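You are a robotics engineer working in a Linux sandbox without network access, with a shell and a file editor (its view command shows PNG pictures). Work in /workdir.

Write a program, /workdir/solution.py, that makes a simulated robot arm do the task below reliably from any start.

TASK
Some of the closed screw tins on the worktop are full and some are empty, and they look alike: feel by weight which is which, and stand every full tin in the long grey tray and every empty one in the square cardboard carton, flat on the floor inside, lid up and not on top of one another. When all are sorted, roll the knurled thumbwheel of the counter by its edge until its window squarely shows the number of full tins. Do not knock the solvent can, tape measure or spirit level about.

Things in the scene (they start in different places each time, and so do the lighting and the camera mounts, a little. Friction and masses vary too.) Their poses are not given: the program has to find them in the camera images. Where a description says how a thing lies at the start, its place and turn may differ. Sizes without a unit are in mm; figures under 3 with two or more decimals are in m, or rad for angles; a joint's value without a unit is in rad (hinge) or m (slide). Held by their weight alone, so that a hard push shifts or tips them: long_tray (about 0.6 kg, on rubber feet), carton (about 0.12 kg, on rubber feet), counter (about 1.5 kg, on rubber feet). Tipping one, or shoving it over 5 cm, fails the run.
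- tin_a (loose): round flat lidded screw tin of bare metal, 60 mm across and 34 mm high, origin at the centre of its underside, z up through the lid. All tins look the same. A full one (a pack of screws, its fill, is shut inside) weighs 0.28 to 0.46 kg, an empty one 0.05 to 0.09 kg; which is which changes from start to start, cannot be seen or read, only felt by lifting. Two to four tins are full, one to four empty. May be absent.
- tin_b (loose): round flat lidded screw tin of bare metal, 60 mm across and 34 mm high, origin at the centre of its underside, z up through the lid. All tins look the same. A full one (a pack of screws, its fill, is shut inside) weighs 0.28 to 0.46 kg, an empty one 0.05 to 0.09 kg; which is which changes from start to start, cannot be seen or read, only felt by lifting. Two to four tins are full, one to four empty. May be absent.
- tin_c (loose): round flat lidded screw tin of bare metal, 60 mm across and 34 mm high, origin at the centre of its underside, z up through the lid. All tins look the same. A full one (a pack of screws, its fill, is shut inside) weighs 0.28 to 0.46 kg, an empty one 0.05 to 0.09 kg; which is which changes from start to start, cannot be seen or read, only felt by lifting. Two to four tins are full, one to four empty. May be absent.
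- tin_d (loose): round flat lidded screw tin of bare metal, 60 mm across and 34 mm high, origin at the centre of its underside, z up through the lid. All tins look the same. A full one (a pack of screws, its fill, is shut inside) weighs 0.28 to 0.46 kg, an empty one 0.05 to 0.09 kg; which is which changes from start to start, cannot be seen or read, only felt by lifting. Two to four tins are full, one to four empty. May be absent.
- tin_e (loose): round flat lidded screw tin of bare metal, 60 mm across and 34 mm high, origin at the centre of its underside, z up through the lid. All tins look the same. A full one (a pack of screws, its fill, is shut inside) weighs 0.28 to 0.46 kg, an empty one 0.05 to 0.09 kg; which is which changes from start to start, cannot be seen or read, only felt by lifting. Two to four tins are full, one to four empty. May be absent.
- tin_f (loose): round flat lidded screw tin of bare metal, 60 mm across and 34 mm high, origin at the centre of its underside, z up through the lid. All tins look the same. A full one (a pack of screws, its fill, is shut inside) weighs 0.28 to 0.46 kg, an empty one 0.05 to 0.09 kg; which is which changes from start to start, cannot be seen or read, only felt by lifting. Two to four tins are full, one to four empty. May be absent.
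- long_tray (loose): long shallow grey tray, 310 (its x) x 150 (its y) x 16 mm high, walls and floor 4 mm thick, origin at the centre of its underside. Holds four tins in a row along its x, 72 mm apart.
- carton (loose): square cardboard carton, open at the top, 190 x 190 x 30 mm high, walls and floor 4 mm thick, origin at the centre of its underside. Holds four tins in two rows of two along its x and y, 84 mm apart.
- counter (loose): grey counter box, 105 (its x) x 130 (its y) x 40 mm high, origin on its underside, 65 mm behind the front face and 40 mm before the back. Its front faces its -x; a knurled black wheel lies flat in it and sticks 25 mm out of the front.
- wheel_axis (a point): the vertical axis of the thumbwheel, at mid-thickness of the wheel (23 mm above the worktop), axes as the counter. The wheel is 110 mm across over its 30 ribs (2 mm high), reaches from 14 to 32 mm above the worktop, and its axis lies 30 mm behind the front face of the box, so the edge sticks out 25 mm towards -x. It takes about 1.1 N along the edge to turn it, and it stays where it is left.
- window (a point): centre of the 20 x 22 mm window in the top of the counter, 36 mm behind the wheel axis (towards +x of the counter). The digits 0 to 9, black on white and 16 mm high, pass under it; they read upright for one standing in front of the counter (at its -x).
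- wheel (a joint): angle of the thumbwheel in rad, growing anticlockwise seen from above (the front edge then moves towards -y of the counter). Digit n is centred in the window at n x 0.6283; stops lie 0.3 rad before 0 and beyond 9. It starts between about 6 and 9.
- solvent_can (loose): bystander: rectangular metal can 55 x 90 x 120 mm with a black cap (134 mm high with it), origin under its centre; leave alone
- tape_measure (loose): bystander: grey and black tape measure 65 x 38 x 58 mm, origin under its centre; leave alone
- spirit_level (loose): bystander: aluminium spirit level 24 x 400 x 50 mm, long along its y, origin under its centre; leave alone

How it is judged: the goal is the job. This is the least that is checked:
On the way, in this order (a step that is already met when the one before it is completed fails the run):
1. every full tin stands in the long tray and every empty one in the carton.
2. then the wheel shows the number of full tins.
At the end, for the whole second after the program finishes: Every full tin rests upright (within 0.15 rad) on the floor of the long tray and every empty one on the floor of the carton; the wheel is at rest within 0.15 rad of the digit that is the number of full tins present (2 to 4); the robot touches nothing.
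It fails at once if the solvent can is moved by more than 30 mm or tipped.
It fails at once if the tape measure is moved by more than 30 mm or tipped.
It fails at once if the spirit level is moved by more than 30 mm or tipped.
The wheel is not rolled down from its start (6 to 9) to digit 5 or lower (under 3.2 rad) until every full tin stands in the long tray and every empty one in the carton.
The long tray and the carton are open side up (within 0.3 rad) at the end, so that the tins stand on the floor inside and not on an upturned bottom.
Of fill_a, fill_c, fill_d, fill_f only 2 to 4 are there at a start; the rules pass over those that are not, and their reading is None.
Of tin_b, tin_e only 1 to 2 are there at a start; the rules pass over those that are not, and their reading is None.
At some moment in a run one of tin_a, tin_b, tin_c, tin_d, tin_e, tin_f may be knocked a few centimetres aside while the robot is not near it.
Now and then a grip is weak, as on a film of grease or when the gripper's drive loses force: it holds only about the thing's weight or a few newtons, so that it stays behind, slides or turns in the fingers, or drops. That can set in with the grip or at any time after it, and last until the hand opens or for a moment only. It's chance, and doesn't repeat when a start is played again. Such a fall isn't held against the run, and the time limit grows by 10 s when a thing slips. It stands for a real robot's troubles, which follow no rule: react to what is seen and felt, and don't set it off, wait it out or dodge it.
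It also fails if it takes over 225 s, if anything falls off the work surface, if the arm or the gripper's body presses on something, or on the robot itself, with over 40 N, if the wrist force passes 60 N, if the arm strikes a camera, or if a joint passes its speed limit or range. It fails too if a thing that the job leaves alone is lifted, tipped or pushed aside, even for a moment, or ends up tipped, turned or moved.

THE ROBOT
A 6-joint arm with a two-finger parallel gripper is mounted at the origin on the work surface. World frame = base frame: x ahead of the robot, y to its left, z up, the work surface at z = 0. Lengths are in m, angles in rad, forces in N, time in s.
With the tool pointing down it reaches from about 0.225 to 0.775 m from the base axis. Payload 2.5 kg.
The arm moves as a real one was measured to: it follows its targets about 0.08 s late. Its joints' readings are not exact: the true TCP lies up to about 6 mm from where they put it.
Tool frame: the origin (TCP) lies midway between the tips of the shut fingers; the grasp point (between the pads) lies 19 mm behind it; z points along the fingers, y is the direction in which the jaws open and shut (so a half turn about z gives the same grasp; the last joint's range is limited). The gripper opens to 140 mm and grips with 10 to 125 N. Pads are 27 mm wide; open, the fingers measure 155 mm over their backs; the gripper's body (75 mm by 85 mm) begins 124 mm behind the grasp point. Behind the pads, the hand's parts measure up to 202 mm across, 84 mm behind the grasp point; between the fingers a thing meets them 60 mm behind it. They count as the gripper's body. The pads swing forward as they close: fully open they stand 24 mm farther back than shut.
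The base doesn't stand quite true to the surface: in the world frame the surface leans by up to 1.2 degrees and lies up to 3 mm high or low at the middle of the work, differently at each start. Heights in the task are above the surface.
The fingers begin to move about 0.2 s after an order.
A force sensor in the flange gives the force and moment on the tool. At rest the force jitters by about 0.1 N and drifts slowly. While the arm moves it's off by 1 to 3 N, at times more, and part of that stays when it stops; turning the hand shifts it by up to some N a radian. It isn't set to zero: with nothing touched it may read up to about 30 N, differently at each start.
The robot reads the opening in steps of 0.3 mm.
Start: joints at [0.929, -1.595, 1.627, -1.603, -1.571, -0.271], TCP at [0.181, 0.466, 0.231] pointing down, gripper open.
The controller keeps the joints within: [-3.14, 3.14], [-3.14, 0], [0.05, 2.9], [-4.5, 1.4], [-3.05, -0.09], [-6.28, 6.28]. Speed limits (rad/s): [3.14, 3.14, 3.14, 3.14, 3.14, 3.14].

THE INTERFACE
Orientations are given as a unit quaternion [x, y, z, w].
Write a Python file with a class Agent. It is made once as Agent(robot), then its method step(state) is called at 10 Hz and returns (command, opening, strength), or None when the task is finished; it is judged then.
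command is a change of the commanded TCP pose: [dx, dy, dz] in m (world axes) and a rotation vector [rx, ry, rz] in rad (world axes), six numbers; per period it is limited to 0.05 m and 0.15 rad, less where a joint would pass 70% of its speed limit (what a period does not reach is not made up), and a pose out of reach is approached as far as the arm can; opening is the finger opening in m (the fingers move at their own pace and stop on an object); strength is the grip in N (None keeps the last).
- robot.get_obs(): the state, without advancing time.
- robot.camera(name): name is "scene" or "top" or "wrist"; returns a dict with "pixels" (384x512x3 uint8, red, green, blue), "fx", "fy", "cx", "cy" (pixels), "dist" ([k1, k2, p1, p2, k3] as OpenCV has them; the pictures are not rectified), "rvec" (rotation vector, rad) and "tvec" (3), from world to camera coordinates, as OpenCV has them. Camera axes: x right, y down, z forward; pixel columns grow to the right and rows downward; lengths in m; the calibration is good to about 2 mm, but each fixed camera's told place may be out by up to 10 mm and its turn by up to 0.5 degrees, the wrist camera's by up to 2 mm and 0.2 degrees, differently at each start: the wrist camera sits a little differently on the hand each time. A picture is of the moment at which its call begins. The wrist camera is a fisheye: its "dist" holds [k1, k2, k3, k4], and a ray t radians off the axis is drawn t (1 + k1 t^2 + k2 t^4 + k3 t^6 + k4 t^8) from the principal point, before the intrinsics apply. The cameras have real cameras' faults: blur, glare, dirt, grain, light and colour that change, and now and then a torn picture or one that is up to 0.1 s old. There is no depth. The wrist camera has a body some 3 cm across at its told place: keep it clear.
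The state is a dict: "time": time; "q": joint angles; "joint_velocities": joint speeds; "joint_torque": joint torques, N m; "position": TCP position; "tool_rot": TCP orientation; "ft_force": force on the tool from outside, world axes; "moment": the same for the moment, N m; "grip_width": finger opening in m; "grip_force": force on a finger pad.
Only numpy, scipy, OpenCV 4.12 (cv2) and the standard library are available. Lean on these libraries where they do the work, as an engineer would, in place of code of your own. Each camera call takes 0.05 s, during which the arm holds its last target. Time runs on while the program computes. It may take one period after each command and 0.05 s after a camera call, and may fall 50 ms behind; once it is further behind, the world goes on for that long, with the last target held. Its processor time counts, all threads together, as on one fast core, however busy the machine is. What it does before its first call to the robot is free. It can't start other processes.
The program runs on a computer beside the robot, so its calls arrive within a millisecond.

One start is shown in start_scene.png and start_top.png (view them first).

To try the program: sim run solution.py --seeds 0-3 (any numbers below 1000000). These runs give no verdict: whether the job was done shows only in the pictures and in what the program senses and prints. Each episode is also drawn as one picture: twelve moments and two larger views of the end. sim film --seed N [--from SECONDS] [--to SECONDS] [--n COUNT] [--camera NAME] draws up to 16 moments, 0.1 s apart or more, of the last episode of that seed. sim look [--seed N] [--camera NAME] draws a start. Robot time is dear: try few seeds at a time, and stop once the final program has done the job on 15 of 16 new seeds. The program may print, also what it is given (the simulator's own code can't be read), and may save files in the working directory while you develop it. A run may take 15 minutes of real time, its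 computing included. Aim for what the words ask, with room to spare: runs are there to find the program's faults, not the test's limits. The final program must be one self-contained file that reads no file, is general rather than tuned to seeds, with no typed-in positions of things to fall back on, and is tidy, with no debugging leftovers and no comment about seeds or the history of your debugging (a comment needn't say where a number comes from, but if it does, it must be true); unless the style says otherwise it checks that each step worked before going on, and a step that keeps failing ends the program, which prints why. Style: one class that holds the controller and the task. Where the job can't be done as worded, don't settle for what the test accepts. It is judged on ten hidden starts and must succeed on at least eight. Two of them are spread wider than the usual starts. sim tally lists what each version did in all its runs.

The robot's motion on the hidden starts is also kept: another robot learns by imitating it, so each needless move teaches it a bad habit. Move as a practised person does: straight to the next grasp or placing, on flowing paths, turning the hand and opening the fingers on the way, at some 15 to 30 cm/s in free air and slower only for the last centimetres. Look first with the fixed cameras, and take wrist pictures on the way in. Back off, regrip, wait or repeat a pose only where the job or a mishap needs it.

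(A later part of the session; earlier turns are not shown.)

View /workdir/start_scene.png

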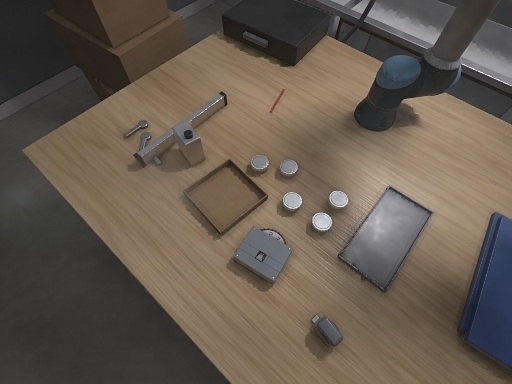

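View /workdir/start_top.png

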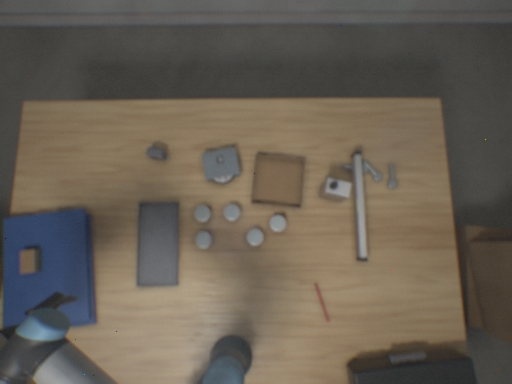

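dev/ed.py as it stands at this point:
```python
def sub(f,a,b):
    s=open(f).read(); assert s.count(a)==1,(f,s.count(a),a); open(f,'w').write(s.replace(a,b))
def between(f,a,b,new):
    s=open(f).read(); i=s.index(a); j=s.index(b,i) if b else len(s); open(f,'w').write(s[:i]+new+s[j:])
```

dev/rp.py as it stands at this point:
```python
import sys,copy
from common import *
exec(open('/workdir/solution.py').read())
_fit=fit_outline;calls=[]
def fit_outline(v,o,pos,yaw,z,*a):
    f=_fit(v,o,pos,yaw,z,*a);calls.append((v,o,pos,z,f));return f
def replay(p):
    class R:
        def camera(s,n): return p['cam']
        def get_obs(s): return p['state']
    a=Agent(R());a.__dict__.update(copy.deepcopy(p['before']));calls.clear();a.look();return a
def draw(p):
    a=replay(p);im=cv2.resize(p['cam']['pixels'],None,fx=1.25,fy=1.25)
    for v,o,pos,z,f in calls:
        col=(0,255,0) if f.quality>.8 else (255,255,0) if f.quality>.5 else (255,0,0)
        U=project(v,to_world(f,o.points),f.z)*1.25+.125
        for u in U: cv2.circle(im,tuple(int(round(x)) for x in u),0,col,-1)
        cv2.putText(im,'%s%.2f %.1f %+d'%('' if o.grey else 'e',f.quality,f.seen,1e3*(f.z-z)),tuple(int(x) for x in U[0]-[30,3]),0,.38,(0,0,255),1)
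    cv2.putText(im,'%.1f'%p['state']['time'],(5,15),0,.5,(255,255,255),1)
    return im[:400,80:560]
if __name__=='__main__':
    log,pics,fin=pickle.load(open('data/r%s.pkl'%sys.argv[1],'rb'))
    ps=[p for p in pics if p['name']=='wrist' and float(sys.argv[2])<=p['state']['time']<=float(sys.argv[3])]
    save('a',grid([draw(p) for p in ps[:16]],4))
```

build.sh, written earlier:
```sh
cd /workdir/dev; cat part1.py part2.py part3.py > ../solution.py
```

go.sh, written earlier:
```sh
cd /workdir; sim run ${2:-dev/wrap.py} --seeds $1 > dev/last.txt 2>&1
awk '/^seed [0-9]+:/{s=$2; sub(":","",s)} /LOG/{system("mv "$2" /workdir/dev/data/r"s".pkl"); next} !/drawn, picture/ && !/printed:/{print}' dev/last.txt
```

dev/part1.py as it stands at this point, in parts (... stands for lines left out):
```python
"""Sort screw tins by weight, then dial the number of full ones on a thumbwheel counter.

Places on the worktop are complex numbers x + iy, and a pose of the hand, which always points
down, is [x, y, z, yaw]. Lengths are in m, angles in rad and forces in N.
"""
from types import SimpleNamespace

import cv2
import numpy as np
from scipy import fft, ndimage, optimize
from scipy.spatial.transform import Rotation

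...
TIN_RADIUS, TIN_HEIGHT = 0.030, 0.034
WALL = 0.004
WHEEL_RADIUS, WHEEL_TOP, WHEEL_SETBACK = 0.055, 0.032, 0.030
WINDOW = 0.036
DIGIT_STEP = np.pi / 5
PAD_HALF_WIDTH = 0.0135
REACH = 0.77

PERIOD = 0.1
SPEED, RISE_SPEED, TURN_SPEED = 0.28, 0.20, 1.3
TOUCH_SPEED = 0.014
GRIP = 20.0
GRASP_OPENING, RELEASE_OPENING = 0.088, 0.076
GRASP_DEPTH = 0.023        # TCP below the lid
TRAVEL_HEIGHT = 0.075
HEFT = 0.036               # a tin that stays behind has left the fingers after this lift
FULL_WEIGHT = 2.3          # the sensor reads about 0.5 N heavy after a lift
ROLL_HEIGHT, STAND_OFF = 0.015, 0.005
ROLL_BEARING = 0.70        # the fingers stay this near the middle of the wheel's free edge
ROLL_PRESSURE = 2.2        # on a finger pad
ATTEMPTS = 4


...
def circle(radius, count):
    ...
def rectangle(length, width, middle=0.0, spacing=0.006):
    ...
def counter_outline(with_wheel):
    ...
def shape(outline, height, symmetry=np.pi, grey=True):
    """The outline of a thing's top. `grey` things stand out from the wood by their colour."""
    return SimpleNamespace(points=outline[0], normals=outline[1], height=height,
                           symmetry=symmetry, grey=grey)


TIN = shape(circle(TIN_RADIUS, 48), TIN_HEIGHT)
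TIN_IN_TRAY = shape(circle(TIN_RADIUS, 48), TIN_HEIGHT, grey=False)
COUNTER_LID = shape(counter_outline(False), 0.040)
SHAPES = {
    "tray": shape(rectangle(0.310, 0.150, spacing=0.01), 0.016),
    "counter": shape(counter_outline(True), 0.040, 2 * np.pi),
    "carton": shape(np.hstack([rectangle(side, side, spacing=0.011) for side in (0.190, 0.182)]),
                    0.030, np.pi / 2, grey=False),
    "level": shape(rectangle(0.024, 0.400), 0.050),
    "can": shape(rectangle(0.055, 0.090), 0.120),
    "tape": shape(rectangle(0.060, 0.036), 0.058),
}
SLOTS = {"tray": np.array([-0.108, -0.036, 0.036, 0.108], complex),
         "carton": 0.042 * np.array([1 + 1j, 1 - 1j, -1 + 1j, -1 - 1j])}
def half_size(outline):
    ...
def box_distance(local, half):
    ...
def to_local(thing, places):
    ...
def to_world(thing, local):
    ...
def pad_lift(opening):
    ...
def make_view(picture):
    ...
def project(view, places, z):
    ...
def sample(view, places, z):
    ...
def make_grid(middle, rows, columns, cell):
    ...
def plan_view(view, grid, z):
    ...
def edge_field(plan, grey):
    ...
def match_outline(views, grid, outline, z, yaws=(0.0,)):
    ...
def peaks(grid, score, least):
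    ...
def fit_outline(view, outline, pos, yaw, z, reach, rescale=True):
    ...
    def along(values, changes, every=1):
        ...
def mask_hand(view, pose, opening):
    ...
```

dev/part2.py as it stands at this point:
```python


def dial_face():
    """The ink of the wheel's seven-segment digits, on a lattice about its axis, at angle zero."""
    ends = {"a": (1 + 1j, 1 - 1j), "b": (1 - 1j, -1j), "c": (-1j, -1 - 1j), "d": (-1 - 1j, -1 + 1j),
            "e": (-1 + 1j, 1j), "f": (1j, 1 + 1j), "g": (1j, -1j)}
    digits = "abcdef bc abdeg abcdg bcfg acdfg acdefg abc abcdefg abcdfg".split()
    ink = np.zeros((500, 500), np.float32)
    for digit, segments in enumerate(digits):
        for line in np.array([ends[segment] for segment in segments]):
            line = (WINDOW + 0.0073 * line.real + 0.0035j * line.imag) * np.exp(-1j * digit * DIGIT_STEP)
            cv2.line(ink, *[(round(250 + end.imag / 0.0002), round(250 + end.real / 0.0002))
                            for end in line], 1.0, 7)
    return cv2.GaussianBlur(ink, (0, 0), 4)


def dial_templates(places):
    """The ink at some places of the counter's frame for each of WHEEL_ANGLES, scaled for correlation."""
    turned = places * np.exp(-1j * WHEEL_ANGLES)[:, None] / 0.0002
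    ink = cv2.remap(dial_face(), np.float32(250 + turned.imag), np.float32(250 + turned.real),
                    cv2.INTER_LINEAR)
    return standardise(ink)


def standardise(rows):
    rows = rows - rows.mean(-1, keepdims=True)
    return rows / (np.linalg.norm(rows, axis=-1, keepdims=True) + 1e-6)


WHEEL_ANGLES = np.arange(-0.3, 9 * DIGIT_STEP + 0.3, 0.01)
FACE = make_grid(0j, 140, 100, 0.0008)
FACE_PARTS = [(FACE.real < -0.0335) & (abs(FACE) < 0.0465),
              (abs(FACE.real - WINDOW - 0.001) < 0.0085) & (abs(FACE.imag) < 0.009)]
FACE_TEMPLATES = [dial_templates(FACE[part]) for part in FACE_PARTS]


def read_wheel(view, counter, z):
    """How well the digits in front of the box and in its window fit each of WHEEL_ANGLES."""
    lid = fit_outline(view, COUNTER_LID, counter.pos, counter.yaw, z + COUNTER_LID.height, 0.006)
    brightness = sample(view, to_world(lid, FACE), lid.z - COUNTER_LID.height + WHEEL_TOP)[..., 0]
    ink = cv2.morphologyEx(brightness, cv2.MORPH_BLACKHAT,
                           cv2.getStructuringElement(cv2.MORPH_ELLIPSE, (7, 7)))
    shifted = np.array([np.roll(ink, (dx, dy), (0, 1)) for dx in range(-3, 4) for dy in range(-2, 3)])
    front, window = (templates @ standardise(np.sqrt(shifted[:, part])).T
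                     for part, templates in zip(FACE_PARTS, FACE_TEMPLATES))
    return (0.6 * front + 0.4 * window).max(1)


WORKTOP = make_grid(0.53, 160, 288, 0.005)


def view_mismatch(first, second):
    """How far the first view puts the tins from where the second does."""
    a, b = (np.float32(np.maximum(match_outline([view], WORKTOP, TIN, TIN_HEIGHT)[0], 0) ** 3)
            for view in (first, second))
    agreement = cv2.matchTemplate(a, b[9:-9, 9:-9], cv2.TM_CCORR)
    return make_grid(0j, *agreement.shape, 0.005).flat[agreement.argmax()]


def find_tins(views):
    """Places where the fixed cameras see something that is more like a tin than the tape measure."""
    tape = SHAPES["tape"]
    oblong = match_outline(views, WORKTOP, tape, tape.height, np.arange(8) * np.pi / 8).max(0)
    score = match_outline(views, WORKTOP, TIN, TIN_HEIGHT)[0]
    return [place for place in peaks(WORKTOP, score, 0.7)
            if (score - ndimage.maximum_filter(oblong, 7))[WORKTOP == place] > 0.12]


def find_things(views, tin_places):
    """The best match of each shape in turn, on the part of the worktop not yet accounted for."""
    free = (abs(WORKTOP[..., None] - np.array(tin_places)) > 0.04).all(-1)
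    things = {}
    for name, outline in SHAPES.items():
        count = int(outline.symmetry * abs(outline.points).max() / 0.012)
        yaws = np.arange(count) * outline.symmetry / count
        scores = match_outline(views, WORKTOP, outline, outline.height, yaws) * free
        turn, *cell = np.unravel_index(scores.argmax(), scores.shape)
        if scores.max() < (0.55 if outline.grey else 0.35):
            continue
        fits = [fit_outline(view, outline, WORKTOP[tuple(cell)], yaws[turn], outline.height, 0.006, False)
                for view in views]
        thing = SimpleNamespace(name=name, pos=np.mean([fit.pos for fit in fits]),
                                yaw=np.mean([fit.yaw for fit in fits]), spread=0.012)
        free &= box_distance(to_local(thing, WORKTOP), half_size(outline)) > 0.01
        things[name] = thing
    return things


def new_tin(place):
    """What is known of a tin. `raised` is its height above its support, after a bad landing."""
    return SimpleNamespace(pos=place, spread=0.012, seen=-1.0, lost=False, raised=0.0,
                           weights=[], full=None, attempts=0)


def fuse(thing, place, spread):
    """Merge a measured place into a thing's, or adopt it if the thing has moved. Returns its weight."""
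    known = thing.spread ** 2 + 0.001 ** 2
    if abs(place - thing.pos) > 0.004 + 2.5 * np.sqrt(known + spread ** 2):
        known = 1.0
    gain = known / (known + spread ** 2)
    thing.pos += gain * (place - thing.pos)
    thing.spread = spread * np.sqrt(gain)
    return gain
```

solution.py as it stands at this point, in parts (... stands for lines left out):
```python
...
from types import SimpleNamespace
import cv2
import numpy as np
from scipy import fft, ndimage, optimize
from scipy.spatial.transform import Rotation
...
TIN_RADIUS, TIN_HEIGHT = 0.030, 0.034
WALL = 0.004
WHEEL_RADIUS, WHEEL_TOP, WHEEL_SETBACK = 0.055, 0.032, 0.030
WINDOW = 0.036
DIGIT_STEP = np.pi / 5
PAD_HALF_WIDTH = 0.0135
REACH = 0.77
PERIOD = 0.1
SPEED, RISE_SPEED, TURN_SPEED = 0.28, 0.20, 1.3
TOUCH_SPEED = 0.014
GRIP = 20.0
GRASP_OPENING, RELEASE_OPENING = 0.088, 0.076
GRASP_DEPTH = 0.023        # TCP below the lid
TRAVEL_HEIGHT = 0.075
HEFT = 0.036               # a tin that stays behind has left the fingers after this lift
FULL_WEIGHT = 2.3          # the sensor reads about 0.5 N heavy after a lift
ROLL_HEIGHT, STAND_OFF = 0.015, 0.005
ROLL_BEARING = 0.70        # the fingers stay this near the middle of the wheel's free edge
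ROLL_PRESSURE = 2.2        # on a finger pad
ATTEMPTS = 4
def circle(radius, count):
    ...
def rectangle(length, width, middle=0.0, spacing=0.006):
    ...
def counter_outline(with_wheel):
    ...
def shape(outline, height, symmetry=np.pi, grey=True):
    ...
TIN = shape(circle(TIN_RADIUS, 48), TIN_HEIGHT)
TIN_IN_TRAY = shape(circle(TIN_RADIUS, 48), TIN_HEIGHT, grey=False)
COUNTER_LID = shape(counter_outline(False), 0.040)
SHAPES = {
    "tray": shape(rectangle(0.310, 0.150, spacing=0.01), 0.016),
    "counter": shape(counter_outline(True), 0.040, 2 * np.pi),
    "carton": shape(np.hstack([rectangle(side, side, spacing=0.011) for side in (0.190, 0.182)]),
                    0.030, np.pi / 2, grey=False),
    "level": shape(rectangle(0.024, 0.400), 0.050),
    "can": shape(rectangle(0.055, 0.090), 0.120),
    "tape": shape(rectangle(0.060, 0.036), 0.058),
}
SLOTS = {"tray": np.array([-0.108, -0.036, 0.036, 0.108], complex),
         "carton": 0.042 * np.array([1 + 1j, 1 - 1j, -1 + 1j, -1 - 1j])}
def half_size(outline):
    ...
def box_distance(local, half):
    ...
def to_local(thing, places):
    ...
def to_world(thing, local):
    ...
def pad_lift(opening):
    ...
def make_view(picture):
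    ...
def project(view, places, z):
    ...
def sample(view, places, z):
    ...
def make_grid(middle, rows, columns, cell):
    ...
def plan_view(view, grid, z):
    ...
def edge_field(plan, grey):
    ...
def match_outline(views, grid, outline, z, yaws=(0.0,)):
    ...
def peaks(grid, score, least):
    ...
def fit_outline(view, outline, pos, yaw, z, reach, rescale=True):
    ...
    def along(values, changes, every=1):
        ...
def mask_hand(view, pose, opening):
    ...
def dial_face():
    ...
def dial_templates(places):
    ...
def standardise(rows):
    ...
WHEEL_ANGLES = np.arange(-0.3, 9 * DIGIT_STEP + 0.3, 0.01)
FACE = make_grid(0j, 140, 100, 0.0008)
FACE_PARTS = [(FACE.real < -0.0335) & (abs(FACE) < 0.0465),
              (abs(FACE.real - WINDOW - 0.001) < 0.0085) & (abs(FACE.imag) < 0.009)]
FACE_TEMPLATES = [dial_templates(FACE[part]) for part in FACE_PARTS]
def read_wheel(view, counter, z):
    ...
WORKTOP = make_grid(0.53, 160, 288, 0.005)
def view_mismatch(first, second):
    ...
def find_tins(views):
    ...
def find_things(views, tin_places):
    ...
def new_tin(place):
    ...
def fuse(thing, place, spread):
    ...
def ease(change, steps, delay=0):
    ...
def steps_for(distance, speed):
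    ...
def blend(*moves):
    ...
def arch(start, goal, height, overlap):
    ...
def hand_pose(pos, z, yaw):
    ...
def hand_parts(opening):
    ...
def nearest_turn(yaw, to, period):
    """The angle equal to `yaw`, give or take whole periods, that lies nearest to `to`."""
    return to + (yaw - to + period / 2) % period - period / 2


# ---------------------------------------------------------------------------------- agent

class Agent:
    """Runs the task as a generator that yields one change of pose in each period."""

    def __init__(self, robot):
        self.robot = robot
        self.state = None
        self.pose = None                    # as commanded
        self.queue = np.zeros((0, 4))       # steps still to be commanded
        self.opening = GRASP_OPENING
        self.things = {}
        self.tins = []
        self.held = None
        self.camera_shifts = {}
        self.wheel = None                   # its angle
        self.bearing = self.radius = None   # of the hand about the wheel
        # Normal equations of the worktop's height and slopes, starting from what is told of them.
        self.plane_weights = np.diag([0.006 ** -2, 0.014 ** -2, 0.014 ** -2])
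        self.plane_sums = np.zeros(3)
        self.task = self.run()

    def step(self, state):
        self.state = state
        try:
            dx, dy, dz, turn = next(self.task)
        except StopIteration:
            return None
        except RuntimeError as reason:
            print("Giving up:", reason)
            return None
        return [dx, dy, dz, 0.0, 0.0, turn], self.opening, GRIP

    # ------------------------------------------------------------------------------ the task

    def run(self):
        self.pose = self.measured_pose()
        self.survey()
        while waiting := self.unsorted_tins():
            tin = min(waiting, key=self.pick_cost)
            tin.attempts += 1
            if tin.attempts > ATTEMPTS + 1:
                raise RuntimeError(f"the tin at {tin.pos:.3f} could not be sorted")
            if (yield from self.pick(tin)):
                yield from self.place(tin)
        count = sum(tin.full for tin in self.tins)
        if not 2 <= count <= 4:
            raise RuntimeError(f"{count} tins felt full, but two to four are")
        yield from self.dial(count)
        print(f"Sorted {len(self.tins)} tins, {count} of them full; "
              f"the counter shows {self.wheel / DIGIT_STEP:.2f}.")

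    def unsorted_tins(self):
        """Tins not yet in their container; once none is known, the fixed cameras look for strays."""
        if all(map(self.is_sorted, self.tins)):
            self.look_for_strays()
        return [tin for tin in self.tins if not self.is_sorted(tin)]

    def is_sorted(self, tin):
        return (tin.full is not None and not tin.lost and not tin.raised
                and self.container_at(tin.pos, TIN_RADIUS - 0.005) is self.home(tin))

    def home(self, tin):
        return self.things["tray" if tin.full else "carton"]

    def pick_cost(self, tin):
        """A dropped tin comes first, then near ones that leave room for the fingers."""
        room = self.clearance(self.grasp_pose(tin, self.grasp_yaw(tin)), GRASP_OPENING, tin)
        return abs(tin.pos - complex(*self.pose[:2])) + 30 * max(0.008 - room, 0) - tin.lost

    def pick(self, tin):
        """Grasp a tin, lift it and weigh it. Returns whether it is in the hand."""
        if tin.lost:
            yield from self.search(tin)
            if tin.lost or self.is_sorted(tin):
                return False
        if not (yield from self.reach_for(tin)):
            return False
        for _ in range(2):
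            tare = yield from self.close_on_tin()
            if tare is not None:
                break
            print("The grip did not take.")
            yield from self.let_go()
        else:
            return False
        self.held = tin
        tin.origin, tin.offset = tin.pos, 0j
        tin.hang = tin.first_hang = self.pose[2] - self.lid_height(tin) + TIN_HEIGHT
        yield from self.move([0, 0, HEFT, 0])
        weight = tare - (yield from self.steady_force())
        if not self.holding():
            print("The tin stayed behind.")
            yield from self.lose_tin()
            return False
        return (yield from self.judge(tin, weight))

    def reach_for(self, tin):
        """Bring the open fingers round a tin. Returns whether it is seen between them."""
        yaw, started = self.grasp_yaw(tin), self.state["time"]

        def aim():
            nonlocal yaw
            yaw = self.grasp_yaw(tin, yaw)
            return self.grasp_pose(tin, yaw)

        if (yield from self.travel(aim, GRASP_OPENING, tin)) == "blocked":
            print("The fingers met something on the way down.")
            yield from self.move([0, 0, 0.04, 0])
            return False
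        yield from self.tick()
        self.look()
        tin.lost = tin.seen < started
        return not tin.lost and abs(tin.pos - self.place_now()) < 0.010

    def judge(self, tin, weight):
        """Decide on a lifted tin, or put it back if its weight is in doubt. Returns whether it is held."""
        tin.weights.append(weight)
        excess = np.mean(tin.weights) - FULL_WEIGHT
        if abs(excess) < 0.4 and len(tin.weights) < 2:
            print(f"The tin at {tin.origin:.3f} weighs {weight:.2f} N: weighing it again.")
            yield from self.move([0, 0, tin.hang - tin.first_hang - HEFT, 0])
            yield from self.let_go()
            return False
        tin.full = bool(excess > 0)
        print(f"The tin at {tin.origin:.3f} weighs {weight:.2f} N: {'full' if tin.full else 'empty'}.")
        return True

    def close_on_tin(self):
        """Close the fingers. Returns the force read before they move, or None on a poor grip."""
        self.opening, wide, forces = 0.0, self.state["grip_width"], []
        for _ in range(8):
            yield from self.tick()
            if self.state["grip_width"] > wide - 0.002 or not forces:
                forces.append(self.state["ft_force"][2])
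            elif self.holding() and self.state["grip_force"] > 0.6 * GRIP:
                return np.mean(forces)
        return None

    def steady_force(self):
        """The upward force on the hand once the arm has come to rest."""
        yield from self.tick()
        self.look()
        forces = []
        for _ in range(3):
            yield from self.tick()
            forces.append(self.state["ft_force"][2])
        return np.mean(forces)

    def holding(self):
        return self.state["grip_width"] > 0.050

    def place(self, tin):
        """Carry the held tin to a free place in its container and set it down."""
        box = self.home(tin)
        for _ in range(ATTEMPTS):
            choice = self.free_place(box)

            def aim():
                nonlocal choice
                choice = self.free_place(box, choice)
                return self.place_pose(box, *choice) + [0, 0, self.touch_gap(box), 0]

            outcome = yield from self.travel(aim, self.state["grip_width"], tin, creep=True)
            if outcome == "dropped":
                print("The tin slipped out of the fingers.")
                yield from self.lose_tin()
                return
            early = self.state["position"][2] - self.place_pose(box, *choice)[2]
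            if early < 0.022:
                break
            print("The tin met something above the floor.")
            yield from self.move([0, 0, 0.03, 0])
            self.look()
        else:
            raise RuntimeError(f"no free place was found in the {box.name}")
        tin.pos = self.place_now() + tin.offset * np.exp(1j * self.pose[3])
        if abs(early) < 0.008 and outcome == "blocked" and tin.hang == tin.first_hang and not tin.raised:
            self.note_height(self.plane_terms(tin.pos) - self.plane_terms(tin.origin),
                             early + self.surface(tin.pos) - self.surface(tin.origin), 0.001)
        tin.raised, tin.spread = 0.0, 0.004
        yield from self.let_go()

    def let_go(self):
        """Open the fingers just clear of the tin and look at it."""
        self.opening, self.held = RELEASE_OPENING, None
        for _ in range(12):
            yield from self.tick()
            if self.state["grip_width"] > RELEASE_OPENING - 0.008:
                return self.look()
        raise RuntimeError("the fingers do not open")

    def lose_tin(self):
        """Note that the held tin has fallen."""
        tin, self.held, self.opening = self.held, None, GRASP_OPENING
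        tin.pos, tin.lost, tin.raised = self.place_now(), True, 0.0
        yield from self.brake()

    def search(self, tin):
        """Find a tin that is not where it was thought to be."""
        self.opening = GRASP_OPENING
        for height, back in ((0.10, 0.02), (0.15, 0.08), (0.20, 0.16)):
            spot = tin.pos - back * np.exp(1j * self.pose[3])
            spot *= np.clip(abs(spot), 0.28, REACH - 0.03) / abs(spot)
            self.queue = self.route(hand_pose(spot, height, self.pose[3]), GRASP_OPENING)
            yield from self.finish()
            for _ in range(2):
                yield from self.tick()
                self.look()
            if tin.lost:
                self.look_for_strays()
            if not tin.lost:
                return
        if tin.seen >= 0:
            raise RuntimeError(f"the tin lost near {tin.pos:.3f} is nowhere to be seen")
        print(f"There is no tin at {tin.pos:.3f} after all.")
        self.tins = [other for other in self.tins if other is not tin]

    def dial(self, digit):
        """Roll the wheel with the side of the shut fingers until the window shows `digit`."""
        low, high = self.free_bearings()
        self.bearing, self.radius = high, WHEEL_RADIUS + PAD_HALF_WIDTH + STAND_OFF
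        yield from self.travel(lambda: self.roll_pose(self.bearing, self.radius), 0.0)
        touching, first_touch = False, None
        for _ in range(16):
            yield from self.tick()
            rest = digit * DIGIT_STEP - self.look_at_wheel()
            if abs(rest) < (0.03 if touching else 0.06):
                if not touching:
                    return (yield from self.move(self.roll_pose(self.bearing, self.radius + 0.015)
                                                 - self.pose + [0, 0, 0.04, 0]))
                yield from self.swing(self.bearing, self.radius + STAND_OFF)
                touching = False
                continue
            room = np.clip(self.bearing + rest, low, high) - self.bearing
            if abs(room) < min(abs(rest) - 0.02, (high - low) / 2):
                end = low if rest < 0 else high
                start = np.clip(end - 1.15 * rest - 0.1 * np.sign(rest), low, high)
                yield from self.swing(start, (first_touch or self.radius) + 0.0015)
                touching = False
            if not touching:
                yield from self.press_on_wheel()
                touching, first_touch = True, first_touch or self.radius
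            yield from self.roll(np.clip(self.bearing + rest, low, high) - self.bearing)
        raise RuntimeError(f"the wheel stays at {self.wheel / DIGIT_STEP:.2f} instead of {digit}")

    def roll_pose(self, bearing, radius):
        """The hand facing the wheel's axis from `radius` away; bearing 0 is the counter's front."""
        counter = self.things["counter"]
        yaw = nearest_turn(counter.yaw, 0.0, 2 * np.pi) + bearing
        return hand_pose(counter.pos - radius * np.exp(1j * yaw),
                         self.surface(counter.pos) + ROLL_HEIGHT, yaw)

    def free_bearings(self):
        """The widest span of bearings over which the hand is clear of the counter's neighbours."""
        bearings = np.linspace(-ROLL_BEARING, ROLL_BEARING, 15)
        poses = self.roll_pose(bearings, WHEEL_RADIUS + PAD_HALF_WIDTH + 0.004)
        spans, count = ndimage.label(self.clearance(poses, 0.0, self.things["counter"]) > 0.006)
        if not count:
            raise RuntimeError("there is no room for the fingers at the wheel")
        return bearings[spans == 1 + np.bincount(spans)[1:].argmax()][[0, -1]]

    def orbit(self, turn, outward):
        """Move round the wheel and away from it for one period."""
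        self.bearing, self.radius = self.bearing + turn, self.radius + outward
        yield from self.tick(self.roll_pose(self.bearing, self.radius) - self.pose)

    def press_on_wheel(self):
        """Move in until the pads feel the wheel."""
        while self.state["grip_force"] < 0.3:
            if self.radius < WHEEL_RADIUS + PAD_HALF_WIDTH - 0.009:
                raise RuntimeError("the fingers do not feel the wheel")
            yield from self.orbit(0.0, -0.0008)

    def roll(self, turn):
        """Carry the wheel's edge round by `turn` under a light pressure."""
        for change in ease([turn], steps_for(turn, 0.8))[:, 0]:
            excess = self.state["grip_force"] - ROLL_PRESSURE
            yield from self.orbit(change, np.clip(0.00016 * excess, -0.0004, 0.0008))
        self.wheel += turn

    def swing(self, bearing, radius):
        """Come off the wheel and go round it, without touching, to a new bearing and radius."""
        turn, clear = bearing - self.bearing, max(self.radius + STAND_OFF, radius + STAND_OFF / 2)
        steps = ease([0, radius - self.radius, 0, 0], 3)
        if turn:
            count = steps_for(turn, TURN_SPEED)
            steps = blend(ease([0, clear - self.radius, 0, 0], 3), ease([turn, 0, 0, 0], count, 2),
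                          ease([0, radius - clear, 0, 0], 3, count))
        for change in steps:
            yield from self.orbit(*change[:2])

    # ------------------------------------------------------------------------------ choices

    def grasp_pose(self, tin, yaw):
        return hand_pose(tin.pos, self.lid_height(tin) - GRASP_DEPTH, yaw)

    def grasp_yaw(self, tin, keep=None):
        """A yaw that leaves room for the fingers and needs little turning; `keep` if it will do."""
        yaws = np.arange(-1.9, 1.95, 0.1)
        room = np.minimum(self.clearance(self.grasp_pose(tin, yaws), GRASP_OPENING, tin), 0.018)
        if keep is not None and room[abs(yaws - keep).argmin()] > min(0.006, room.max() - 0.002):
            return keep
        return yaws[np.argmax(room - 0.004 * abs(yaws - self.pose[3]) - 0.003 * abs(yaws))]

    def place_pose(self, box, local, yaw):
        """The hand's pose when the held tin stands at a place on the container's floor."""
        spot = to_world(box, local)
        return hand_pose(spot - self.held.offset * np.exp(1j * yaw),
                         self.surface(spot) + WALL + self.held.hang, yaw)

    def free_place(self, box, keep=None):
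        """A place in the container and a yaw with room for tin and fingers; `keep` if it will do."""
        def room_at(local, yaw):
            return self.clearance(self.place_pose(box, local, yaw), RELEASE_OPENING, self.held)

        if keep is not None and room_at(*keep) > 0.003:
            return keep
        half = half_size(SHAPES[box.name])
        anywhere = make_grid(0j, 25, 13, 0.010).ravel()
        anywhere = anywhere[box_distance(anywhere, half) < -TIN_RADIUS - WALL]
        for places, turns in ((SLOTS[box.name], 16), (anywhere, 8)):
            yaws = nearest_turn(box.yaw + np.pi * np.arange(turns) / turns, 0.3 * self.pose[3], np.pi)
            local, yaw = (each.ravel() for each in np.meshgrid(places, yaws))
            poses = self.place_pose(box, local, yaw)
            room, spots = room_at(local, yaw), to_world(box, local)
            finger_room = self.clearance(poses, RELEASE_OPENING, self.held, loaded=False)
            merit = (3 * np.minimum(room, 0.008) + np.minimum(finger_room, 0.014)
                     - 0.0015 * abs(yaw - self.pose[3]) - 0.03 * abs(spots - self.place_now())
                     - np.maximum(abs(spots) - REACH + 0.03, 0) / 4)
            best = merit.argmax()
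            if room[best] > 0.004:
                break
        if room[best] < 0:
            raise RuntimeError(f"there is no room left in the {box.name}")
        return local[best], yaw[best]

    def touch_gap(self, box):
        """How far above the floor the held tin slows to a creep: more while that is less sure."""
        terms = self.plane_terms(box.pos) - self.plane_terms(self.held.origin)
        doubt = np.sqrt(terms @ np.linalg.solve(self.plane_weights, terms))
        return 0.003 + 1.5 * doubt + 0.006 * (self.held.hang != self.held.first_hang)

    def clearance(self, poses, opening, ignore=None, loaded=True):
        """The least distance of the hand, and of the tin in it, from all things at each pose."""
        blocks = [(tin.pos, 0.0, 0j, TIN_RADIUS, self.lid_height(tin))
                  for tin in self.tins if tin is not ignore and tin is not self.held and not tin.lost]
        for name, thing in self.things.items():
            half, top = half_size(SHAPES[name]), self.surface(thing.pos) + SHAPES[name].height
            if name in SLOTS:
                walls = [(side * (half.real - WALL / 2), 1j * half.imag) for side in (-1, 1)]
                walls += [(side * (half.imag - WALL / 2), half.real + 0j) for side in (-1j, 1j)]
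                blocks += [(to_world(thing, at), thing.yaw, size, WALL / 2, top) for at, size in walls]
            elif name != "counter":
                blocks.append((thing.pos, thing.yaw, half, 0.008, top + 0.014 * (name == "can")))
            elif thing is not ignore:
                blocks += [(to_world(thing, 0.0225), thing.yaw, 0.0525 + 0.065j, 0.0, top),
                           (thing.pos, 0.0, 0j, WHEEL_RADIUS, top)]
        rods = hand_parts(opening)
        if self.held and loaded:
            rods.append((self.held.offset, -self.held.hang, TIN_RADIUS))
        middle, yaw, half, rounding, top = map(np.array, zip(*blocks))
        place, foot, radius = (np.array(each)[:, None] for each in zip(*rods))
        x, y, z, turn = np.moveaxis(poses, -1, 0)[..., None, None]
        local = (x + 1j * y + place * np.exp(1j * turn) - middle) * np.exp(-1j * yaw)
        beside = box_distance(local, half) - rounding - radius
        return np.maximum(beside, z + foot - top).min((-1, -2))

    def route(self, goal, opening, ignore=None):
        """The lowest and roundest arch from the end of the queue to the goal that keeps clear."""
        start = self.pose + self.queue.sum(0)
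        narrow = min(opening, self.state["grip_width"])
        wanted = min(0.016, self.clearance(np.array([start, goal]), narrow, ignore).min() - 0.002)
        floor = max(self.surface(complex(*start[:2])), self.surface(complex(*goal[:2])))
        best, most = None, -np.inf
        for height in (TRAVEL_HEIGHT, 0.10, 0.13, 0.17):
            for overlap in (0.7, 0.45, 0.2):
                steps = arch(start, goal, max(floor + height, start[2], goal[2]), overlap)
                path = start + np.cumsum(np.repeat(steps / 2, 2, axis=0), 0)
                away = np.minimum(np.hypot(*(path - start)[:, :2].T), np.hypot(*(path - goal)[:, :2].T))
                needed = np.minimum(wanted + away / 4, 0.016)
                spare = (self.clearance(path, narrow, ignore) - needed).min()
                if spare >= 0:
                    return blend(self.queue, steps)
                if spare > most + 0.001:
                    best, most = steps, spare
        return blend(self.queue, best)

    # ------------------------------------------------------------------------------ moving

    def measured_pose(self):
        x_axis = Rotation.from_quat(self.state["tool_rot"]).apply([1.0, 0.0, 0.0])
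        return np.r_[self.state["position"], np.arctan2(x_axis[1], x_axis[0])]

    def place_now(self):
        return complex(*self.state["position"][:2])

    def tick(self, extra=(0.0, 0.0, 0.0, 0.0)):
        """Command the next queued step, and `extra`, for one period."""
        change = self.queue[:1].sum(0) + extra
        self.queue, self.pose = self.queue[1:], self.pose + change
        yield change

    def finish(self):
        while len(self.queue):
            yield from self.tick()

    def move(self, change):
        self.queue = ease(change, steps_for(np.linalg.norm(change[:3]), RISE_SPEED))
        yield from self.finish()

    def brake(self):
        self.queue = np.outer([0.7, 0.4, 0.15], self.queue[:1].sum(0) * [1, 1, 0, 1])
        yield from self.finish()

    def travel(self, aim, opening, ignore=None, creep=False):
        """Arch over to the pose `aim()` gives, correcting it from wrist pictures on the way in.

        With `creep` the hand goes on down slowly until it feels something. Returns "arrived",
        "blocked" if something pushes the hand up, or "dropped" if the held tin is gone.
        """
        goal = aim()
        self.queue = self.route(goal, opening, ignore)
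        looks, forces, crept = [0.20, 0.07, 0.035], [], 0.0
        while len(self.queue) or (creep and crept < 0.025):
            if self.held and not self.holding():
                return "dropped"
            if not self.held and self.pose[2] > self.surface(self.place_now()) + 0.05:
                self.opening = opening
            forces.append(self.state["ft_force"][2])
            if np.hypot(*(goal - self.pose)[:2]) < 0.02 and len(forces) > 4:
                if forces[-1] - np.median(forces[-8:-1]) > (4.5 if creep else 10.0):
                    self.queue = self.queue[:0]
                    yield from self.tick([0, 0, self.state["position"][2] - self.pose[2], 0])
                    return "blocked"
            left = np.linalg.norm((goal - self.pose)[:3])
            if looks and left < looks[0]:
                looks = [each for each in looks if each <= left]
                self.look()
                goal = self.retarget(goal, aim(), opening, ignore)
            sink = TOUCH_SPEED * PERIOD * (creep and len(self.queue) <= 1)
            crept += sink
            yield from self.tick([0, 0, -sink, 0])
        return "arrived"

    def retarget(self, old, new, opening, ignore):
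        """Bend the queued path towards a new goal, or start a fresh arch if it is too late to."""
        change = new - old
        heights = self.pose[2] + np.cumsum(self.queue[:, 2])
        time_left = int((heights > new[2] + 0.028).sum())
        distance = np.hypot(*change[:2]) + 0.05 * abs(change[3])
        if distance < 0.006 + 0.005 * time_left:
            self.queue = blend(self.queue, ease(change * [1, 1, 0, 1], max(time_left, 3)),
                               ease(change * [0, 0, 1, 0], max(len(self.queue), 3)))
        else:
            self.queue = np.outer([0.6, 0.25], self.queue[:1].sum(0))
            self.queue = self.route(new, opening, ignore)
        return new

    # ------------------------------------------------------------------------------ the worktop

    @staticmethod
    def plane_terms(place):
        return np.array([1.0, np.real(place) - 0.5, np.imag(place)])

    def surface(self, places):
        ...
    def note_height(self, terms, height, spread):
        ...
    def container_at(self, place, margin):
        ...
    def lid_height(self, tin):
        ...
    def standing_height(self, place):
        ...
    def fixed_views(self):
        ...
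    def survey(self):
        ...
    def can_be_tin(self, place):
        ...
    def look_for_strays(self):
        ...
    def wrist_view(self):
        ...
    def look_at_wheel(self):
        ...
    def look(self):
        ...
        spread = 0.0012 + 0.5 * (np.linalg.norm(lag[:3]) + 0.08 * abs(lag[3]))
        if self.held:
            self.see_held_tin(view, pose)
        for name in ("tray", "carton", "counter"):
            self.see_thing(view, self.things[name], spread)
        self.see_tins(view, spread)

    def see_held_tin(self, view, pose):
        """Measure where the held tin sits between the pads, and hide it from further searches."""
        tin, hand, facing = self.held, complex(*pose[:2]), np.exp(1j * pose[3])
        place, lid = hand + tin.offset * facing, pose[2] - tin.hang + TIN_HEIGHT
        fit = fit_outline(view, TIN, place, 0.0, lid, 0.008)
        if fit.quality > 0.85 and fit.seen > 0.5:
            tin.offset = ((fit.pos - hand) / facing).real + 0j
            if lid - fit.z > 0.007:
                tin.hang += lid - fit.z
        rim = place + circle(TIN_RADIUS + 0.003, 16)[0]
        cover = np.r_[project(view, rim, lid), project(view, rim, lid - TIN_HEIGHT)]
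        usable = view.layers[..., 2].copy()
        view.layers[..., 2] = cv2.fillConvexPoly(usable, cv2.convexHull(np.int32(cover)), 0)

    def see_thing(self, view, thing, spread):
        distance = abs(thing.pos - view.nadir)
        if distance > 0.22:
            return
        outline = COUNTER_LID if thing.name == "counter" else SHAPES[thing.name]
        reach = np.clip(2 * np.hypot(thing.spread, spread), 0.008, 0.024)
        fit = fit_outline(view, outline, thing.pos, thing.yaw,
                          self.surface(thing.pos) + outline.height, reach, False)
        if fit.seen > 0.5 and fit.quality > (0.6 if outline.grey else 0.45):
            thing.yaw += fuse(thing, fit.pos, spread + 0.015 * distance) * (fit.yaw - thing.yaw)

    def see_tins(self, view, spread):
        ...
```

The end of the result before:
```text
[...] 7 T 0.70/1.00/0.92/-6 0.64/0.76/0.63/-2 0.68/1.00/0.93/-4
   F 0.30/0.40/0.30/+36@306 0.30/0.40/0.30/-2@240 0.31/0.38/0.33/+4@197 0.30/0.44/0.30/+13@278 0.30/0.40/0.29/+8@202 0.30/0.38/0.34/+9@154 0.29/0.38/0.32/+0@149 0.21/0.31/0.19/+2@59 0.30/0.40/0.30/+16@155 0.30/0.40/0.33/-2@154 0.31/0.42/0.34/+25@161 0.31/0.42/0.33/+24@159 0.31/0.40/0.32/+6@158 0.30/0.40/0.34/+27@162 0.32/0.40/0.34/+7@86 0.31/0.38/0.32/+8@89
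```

```bash
cd /workdir/dev; python3 - <<'E'
from ed import *
sub('part1.py',"FULL_WEIGHT = 2.3          # the sensor reads about 0.5 N heavy after a lift","FOREARM = 0.392\nFULL_WEIGHT = 1.8          # midway between the heaviest empty and the lightest full tin")
sub('part1.py',"TOUCH_SPEED = 0.014","TOUCH_SPEED = 0.012")
sub('part1.py',"GRIP = 20.0","GRIP = 16.0")
sub('part1.py',"TIN_IN_TRAY = ","TIN_ON_GREY = ")
between('part2.py','def new_tin(','def fuse(','''def spot_tins(view, searches):
    """Fits of the tins near the camera's foot, best first, sought as (outline, lid height)."""
    grid = make_grid(view.nadir, 160, 160, 0.003)
    fits = []
    for outline, z in searches:
        score = match_outline([view], grid, outline, z)[0] * (abs(grid - view.nadir) < 0.21)
        for place in peaks(grid, score, 0.5 if outline.grey else 0.38)[:7]:
            fit = fit_outline(view, outline, place, 0.0, z, 0.003)
            patch = make_grid(fit.pos, 64, 64, 0.0015)
            fit.roundness = match_outline([view], patch, TIN_ON_GREY, fit.z)[0, 30:35, 30:35].max()
            fit.grey = outline.grey
            if fit.seen > 0.6 and abs(fit.z - z) < 0.022 and (
                    fit.quality > 0.8 if outline.grey else fit.roundness > 0.56):
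                fits.append(fit)
    fits.sort(key=lambda fit: -fit.roundness - 0.2 * fit.grey)
    pixels = [project(view, np.array([fit.pos]), fit.z) for fit in fits]
    return [fit for k, fit in enumerate(fits)
            if all(np.linalg.norm(pixels[k] - better) > 15 for better in pixels[:k])]


def new_tin(place):
    """What is known of a tin. One that has `fallen` may lie `raised` on something else."""
    return SimpleNamespace(pos=place, spread=0.012, seen=-1.0, lost=False, fallen=False, raised=0.0,
                           weights=[], full=None, attempts=0)


''')
P='part3.py'
between(P,'    def is_sorted(','    def home(','''    def is_sorted(self, tin):
        if tin.full is None or tin.lost or tin.raised:
            return False
        # Resting on the tray's low wall hardly shows in the lid's height, so ask for more room there.
        margin = TIN_RADIUS + (0.008 if tin.fallen and tin.full else -0.005)
        return self.container_at(tin.pos, margin) is self.home(tin)

''')
sub(P,"30 * max(0.008 - room, 0) - tin.lost","30 * max(0.008 - room, 0) - 2 * tin.fallen")
sub(P,'''        tin.origin, tin.offset = tin.pos, 0j
        tin.hang = tin.first_hang = self.pose[2] - self.lid_height(tin) + TIN_HEIGHT
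        yield from self.move([0, 0, HEFT, 0])
        weight = tare - (yield from self.steady_force())
''','''        tin.origin, tin.slide = tin.pos, 0.0
        tin.offset = ((tin.pos - self.place_now()) * np.exp(-1j * self.pose[3])).real
        tin.hang = self.pose[2] - self.lid_height(tin) + TIN_HEIGHT
        yield from self.move([0, 0, HEFT, 0])
        weight = (yield from self.steady_load()) - tare
''')
sub(P,"[0, 0, tin.hang - tin.first_hang - HEFT, 0]","[0, 0, 0.002 + tin.slide - HEFT, 0]")
between(P,'    def close_on_tin(','    def holding(','''    def close_on_tin(self):
        """Close the fingers. Returns the arm's load before they move, or None on a poor grip."""
        self.opening, wide, loads = 0.0, self.state["grip_width"], []
        for _ in range(8):
            yield from self.tick()
            if self.state["grip_width"] > wide - 0.002 or not loads:
                loads.append(self.load())
            elif self.holding() and self.state["grip_force"] > 0.6 * GRIP:
                return np.mean(loads)
        return None

    def steady_load(self):
        """The arm's load once it has come to rest."""
        yield from self.tick()
        self.look()
        loads = []
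        for _ in range(3):
            yield from self.tick()
            loads.append(self.load())
        return np.median(loads)

    def load(self):
        """The weight at the end of the forearm, from the torques at its two ends.

        Unlike the flange sensor's reading, this keeps no offset from the last movement.
        """
        torque, q = self.state["joint_torque"], self.state["q"]
        return (torque[3] - torque[2]) / (FOREARM * np.cos(q[1] + q[2]))

''')
between(P,'    def place(self','    def let_go(','''    def place(self, tin):
        """Carry the held tin to a free place in its container and set it down."""
        box, choice = self.home(tin), None

        def aim():
            nonlocal choice
            choice = self.free_place(box, choice)
            return self.place_pose(box, *choice) + [0, 0, self.touch_gap(box), 0]

        for _ in range(ATTEMPTS):
            outcome = yield from self.travel(aim, box, self.state["grip_width"])
            floor = self.place_pose(box, *choice)[2]
            if outcome == "arrived":
                outcome = yield from self.creep_down(floor - 0.008)
            if outcome == "dropped":
                print("The tin slipped out of the fingers.")
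                yield from self.lose_tin()
                return
            early = self.state["position"][2] - floor
            if early < 0.024:
                break
            print("The tin met something above the floor.")
            yield from self.move([0, 0, 0.03, 0])
            self.look()
        else:
            raise RuntimeError(f"no free place was found in the {box.name}")
        as_expected = outcome == "blocked" and early < 0.008
        tin.pos = self.place_now() + tin.offset * np.exp(1j * self.pose[3])
        if as_expected and not tin.fallen and not tin.slide:
            self.note_height(self.plane_terms(tin.pos) - self.plane_terms(tin.origin),
                             early + self.surface(tin.pos) - self.surface(tin.origin), 0.001)
        if not as_expected:
            print(f"The tin was let go {1000 * early:.0f} mm from the expected height: checking it.")
        tin.raised, tin.spread = 0.0, 0.003
        tin.lost = tin.fallen = not as_expected
        yield from self.let_go()

''')
sub(P,'''        tin.pos, tin.lost, tin.raised = self.place_now(), True, 0.0
        yield from self.brake()
''','''        tin.pos, tin.lost, tin.fallen, tin.raised = self.place_now(), True, True, 0.0
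        yield from self.brake()
''')
between(P,'''        self.opening = GRASP_OPENING
        for height, back''','''            if tin.lost:
                self.look_for''','''        for height, back in ((0.0, 0.0), (0.11, 0.02), (0.15, 0.08), (0.20, 0.16)):
            spot = tin.pos - back * np.exp(1j * self.pose[3])
            spot *= np.clip(abs(spot), 0.28, REACH) / abs(spot)
            if height:
                self.queue = self.route(hand_pose(spot, height, self.pose[3]), self.opening)
                yield from self.finish()
            for _ in range(3):
                yield from self.tick()
            self.look()
''')
sub(P,'''            if tin.lost:
                self.look_for''','''            if tin.lost and height:
                self.look_for''')
sub(P,"self.travel(aim, GRASP_OPENING, tin)","self.travel(aim, tin, GRASP_OPENING)")
sub(P,"yield from self.travel(lambda: self.roll_pose(self.bearing, self.radius), 0.0)","""yield from self.travel(lambda: self.roll_pose(self.bearing, self.radius),
                               self.things["counter"], 0.0)""")
sub(P,'''WHEEL_RADIUS + PAD_HALF_WIDTH + 0.004)
        spans, count = ndimage.label(self.clearance(poses, 0.0, self.things["counter"]) > 0.006)''','''WHEEL_RADIUS + PAD_HALF_WIDTH + 0.008)
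        spans, count = ndimage.label(self.clearance(poses, 0.0) > 0.005)''')
sub(P,"            elif thing is not ignore:\n","            else:\n")
sub(P,"0.003 + 1.5 * doubt + 0.006 * (self.held.hang != self.held.first_hang)","0.0025 + 1.5 * doubt + self.held.slide + 0.008 * self.held.fallen")
sub(P,"rods.append((self.held.offset, -self.held.hang, TIN_RADIUS))","rods.append((self.held.offset, -self.held.hang - self.held.slide, TIN_RADIUS))")
sub(P,'''        for height in (TRAVEL_HEIGHT, 0.10, 0.13, 0.17):''','''        lowest = 0.045 if np.hypot(*(goal - start)[:2]) < 0.012 else TRAVEL_HEIGHT
        for height in (lowest, 0.10, 0.13, 0.17):''')
between(P,'    def travel(','    def retarget(','''    def travel(self, aim, target, opening):
        """Arch over to the pose `aim()` gives at a target, correcting it from pictures on the way in.

        Returns "arrived", "blocked" if something pushes the hand up, or "dropped" if the held tin
        is gone.
        """
        goal = aim()
        self.queue = self.route(goal, opening, target)
        looks = [0.20, 0.07, 0.035] if target.spread > 0.006 else [0.07, 0.035]
        while len(self.queue):
            if self.held and not self.holding():
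                return "dropped"
            if not self.held and self.pose[2] > self.surface(self.place_now()) + 0.044:
                self.opening = opening
            left = goal - self.pose
            if np.hypot(*left[:2]) < 0.02 and self.queue[0, 2] < 0 and self.pushed_up(7.0):
                return (yield from self.stop_sinking())
            if looks and np.linalg.norm(left[:3]) < looks[0] and self.queue[0, 2] < 0.002:
                looks = [each for each in looks if each <= np.linalg.norm(left[:3])]
                self.look()
                change = aim() - goal
                goal = goal + change
                if not self.bend_path(change, goal[2]):
                    self.queue = np.outer([0.6, 0.25], self.queue[:1].sum(0))
                    self.queue, looks = self.route(goal, opening, target), [0.035]
            yield from self.tick()
        return "arrived"

    def creep_down(self, lowest):
        """Lower the held tin slowly until it is felt to stand. Returns as `travel` does."""
        while self.holding():
            if self.pushed_up(3.0):
                return (yield from self.stop_sinking())
            if self.pose[2] < lowest:
                return "arrived"
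            yield from self.tick([0, 0, -TOUCH_SPEED * PERIOD, 0])
        return "dropped"

    def pushed_up(self, threshold):
        return self.forces[-1] - np.median(self.forces) > threshold

    def stop_sinking(self):
        self.queue = self.queue[:0]
        yield from self.tick([0, 0, self.state["position"][2] - self.pose[2], 0])
        return "blocked"

''')
between(P,'    def retarget(','    # ------------------------------------------------------------------------------ the worktop','''    def bend_path(self, change, goal_height):
        """Shift the end of the queued path. Returns False if it is too low by now to do that."""
        heights = self.pose[2] + np.cumsum(self.queue[:, 2])
        time_left = int((heights > goal_height + 0.028).sum())
        if np.hypot(*change[:2]) + 0.05 * abs(change[3]) > 0.006 + 0.005 * time_left:
            return False
        self.queue = blend(self.queue, ease(change * [1, 1, 0, 1], max(time_left, 3)),
                           ease(change * [0, 0, 1, 0], max(len(self.queue), 3)))
        return True

''')
sub(P,"        self.state = state\n        try:","        self.state = state\n        self.forces.append(state[\"ft_force\"][2])\n        try:")
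sub(P,"        self.opening = GRASP_OPENING\n        self.things","        self.forces = deque(maxlen=7)       # the latest upward forces on the hand\n        self.opening = GRASP_OPENING\n        self.things")
sub('part1.py',"from types import","from collections import deque\nfrom types import")
between(P,'    def see_held_tin(','        rim = place','''    def see_held_tin(self, view, pose):
        """Note if the held tin has slid down the pads, and hide it from further searches."""
        tin, facing = self.held, np.exp(1j * pose[3])
        place, lid = complex(*pose[:2]) + tin.offset * facing, pose[2] - tin.hang + TIN_HEIGHT
        fit = fit_outline(view, TIN_ON_GREY, place, 0.0, lid, 0.008, False)
        # Seen from the side-mounted camera, a lower lid seems to lie nearer to the camera's foot.
        slide = ((fit.pos - place) / (view.nadir - place)).real * (view.altitude - lid)
        if fit.quality > 0.7 and slide > 0.007:
            tin.slide = max(tin.slide, min(slide, 0.02))
''')
between(P,'        if fit.seen > 0.5 and fit.quality > (0.6',None,'''        if fit.seen > 0.5 and fit.quality > (0.6 if outline.grey else 0.3):
            spread += 0.015 * distance + 0.004 * (1 - fit.quality)
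            thing.yaw += fuse(thing, fit.pos, spread) * (fit.yaw - thing.yaw)

    def see_tins(self, view, spread):
        tins = [tin for tin in self.tins if tin is not self.held]
        lid = self.surface(view.nadir) + TIN_HEIGHT
        searches = [(TIN, lid)]
        if any(tin.lost or (tin.fallen and not self.is_sorted(tin)) for tin in tins):
            searches += [(TIN, lid + 0.025)] + [(TIN_ON_GREY, lid + up) for up in (WALL, 0.02, 0.038)]
        fits = [fit for fit in spot_tins(view, searches) if self.can_be_tin(fit.pos)]
        # Each fit goes to a known tin, to a lost one, or else to none of them at a cost of 0.09.
        costs = np.full((len(fits), len(tins) + len(fits)), 0.09)
        for row, fit in enumerate(fits):
            for column, tin in enumerate(tins):
                gap = np.hypot(abs(fit.pos - tin.pos), 0.5 * (fit.z - self.lid_height(tin)))
                if tin.lost:
                    gap = 0.015 + gap / 8
                elif gap > 0.015 and not fit.grey and not tin.fallen:
                    gap = 1.0
                costs[row, column] = gap
        for row, column in zip(*optimize.linear_sum_assignment(costs)):
            fit = fits[row]
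            if column < len(tins):
                self.update_tin(tins[column], fit, spread + 0.015 * abs(fit.pos - view.nadir))
            elif (fit.grey and fit.quality > 0.95 and fit.roundness > 0.7 and len(self.tins) < 6
                  and spread < 0.005 and not self.container_at(fit.pos, 0)):
                print(f"Another tin stands at {fit.pos:.3f}.")
                self.tins.append(new_tin(fit.pos))

    def update_tin(self, tin, fit, spread):
        if tin.lost:
            tin.spread, tin.lost = 0.1, False
        weight = fuse(tin, fit.pos, spread)
        tin.seen = self.state["time"]
        above = fit.z - self.standing_height(tin.pos)
        if tin.fallen:
            if weight > 0.3:
                tin.raised = above if above > 0.006 else 0.0
        elif fit.grey and abs(above) < 0.015:
            self.note_height(self.plane_terms(tin.pos), self.surface(tin.pos) + above, 0.002 + spread)
''')
E
sh build.sh; cat > drop.py <<'E'
exec(open('/workdir/dev/wrap.py').read())
Logged=Agent
class Agent(Logged):
    """Lets go of the tin at a random moment of some carries."""
    def __init__(s,robot):
        super().__init__(robot); s.rng=np.random.default_rng(); s.left=0; s.when=None; s.drops=0; s.last=None
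    def step(s,st):
        r=super().step(st)
        if r is None: return r
        if s.where()=='place/travel':
            if s.when is None:
                s.when=int(s.rng.integers(1,max(2,len(s.queue)-2))) if s.drops<3 and s.held is not s.last else -1
            s.when-=1
            if s.when==0: s.left=2; s.drops+=1; s.last=s.held; print('INJECT at %.1f'%st['time'])
        else: s.when=None
        if s.left: s.left-=1; return r[0],.063,r[2]
        return r
E
python3 rp.py 4 4.5 15 2>&1 | tail -3; sh go.sh 8-11 dev/drop.py
```

```text
  File "<string>", line 1017, in look
  File "<string>", line 1030, in see_held_tin
AttributeError: 'types.SimpleNamespace' object has no attribute 'slide'
seed 8: stopped at 17.97 s: the force at the wrist passed 60 N (17.97 s, 0.72 s of it while the program computed)
  peaks (forces smoothed over 0.04 s; joint_speed as a share of its limit): {'wrist_N': 62.73, 'joint_speed': 0.28}
    The tin at 0.420+0.152j weighs 0.81 N: empty.
    INJECT at 5.5
    The tin slipped out of the fingers.
    The tin at 0.469-0.112j weighs 0.46 N: empty.
    The tin at 0.518-0.160j weighs 0.88 N: empty.
    INJECT at 17.5
seed 9: stopped at 34.19 s: the force at the wrist passed 60 N (34.19 s, 0.86 s of it while the program computed)
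  peaks (forces smoothed over 0.04 s; joint_speed as a share of its limit): {'wrist_N': 68.43, 'joint_speed': 0.43}
    The tin at 0.439+0.151j weighs 3.21 N: full.
    INJECT at 4.7
    The tin slipped out of the fingers.
    The tin at 0.427+0.133j weighs 2.81 N: full.
    The tin at 0.562+0.156j weighs 2.91 N: full.
    INJECT at 17.0
    The tin slipped out of the fingers.
    The tin stayed behind.
    The tin at 0.562+0.171j weighs 3.08 N: full.
    The tin at 0.435+0.049j weighs 0.48 N: empty.
    INJECT at 33.6
    The tin slipped out of the fingers.
seed 10: stopped at 5.28 s: the force at the wrist passed 60 N (5.28 s, 0.47 s of it while the program computed)
  peaks (forces smoothed over 0.04 s; joint_speed as a share of its limit): {'wrist_N': 62.51, 'joint_speed': 0.19}
    The tin at 0.386+0.225j weighs 3.26 N: full.
    INJECT at 4.7
seed 11: stopped at 7.52 s: the force at the wrist passed 60 N (7.52 s, 0.66 s of it while the program computed)
  peaks (forces smoothed over 0.04 s; joint_speed as a share of its limit): {'wrist_N': 60.26, 'joint_speed': 0.17}
    The tin at 0.538+0.229j weighs 1.00 N: empty.
    INJECT at 7.0
4 run
```

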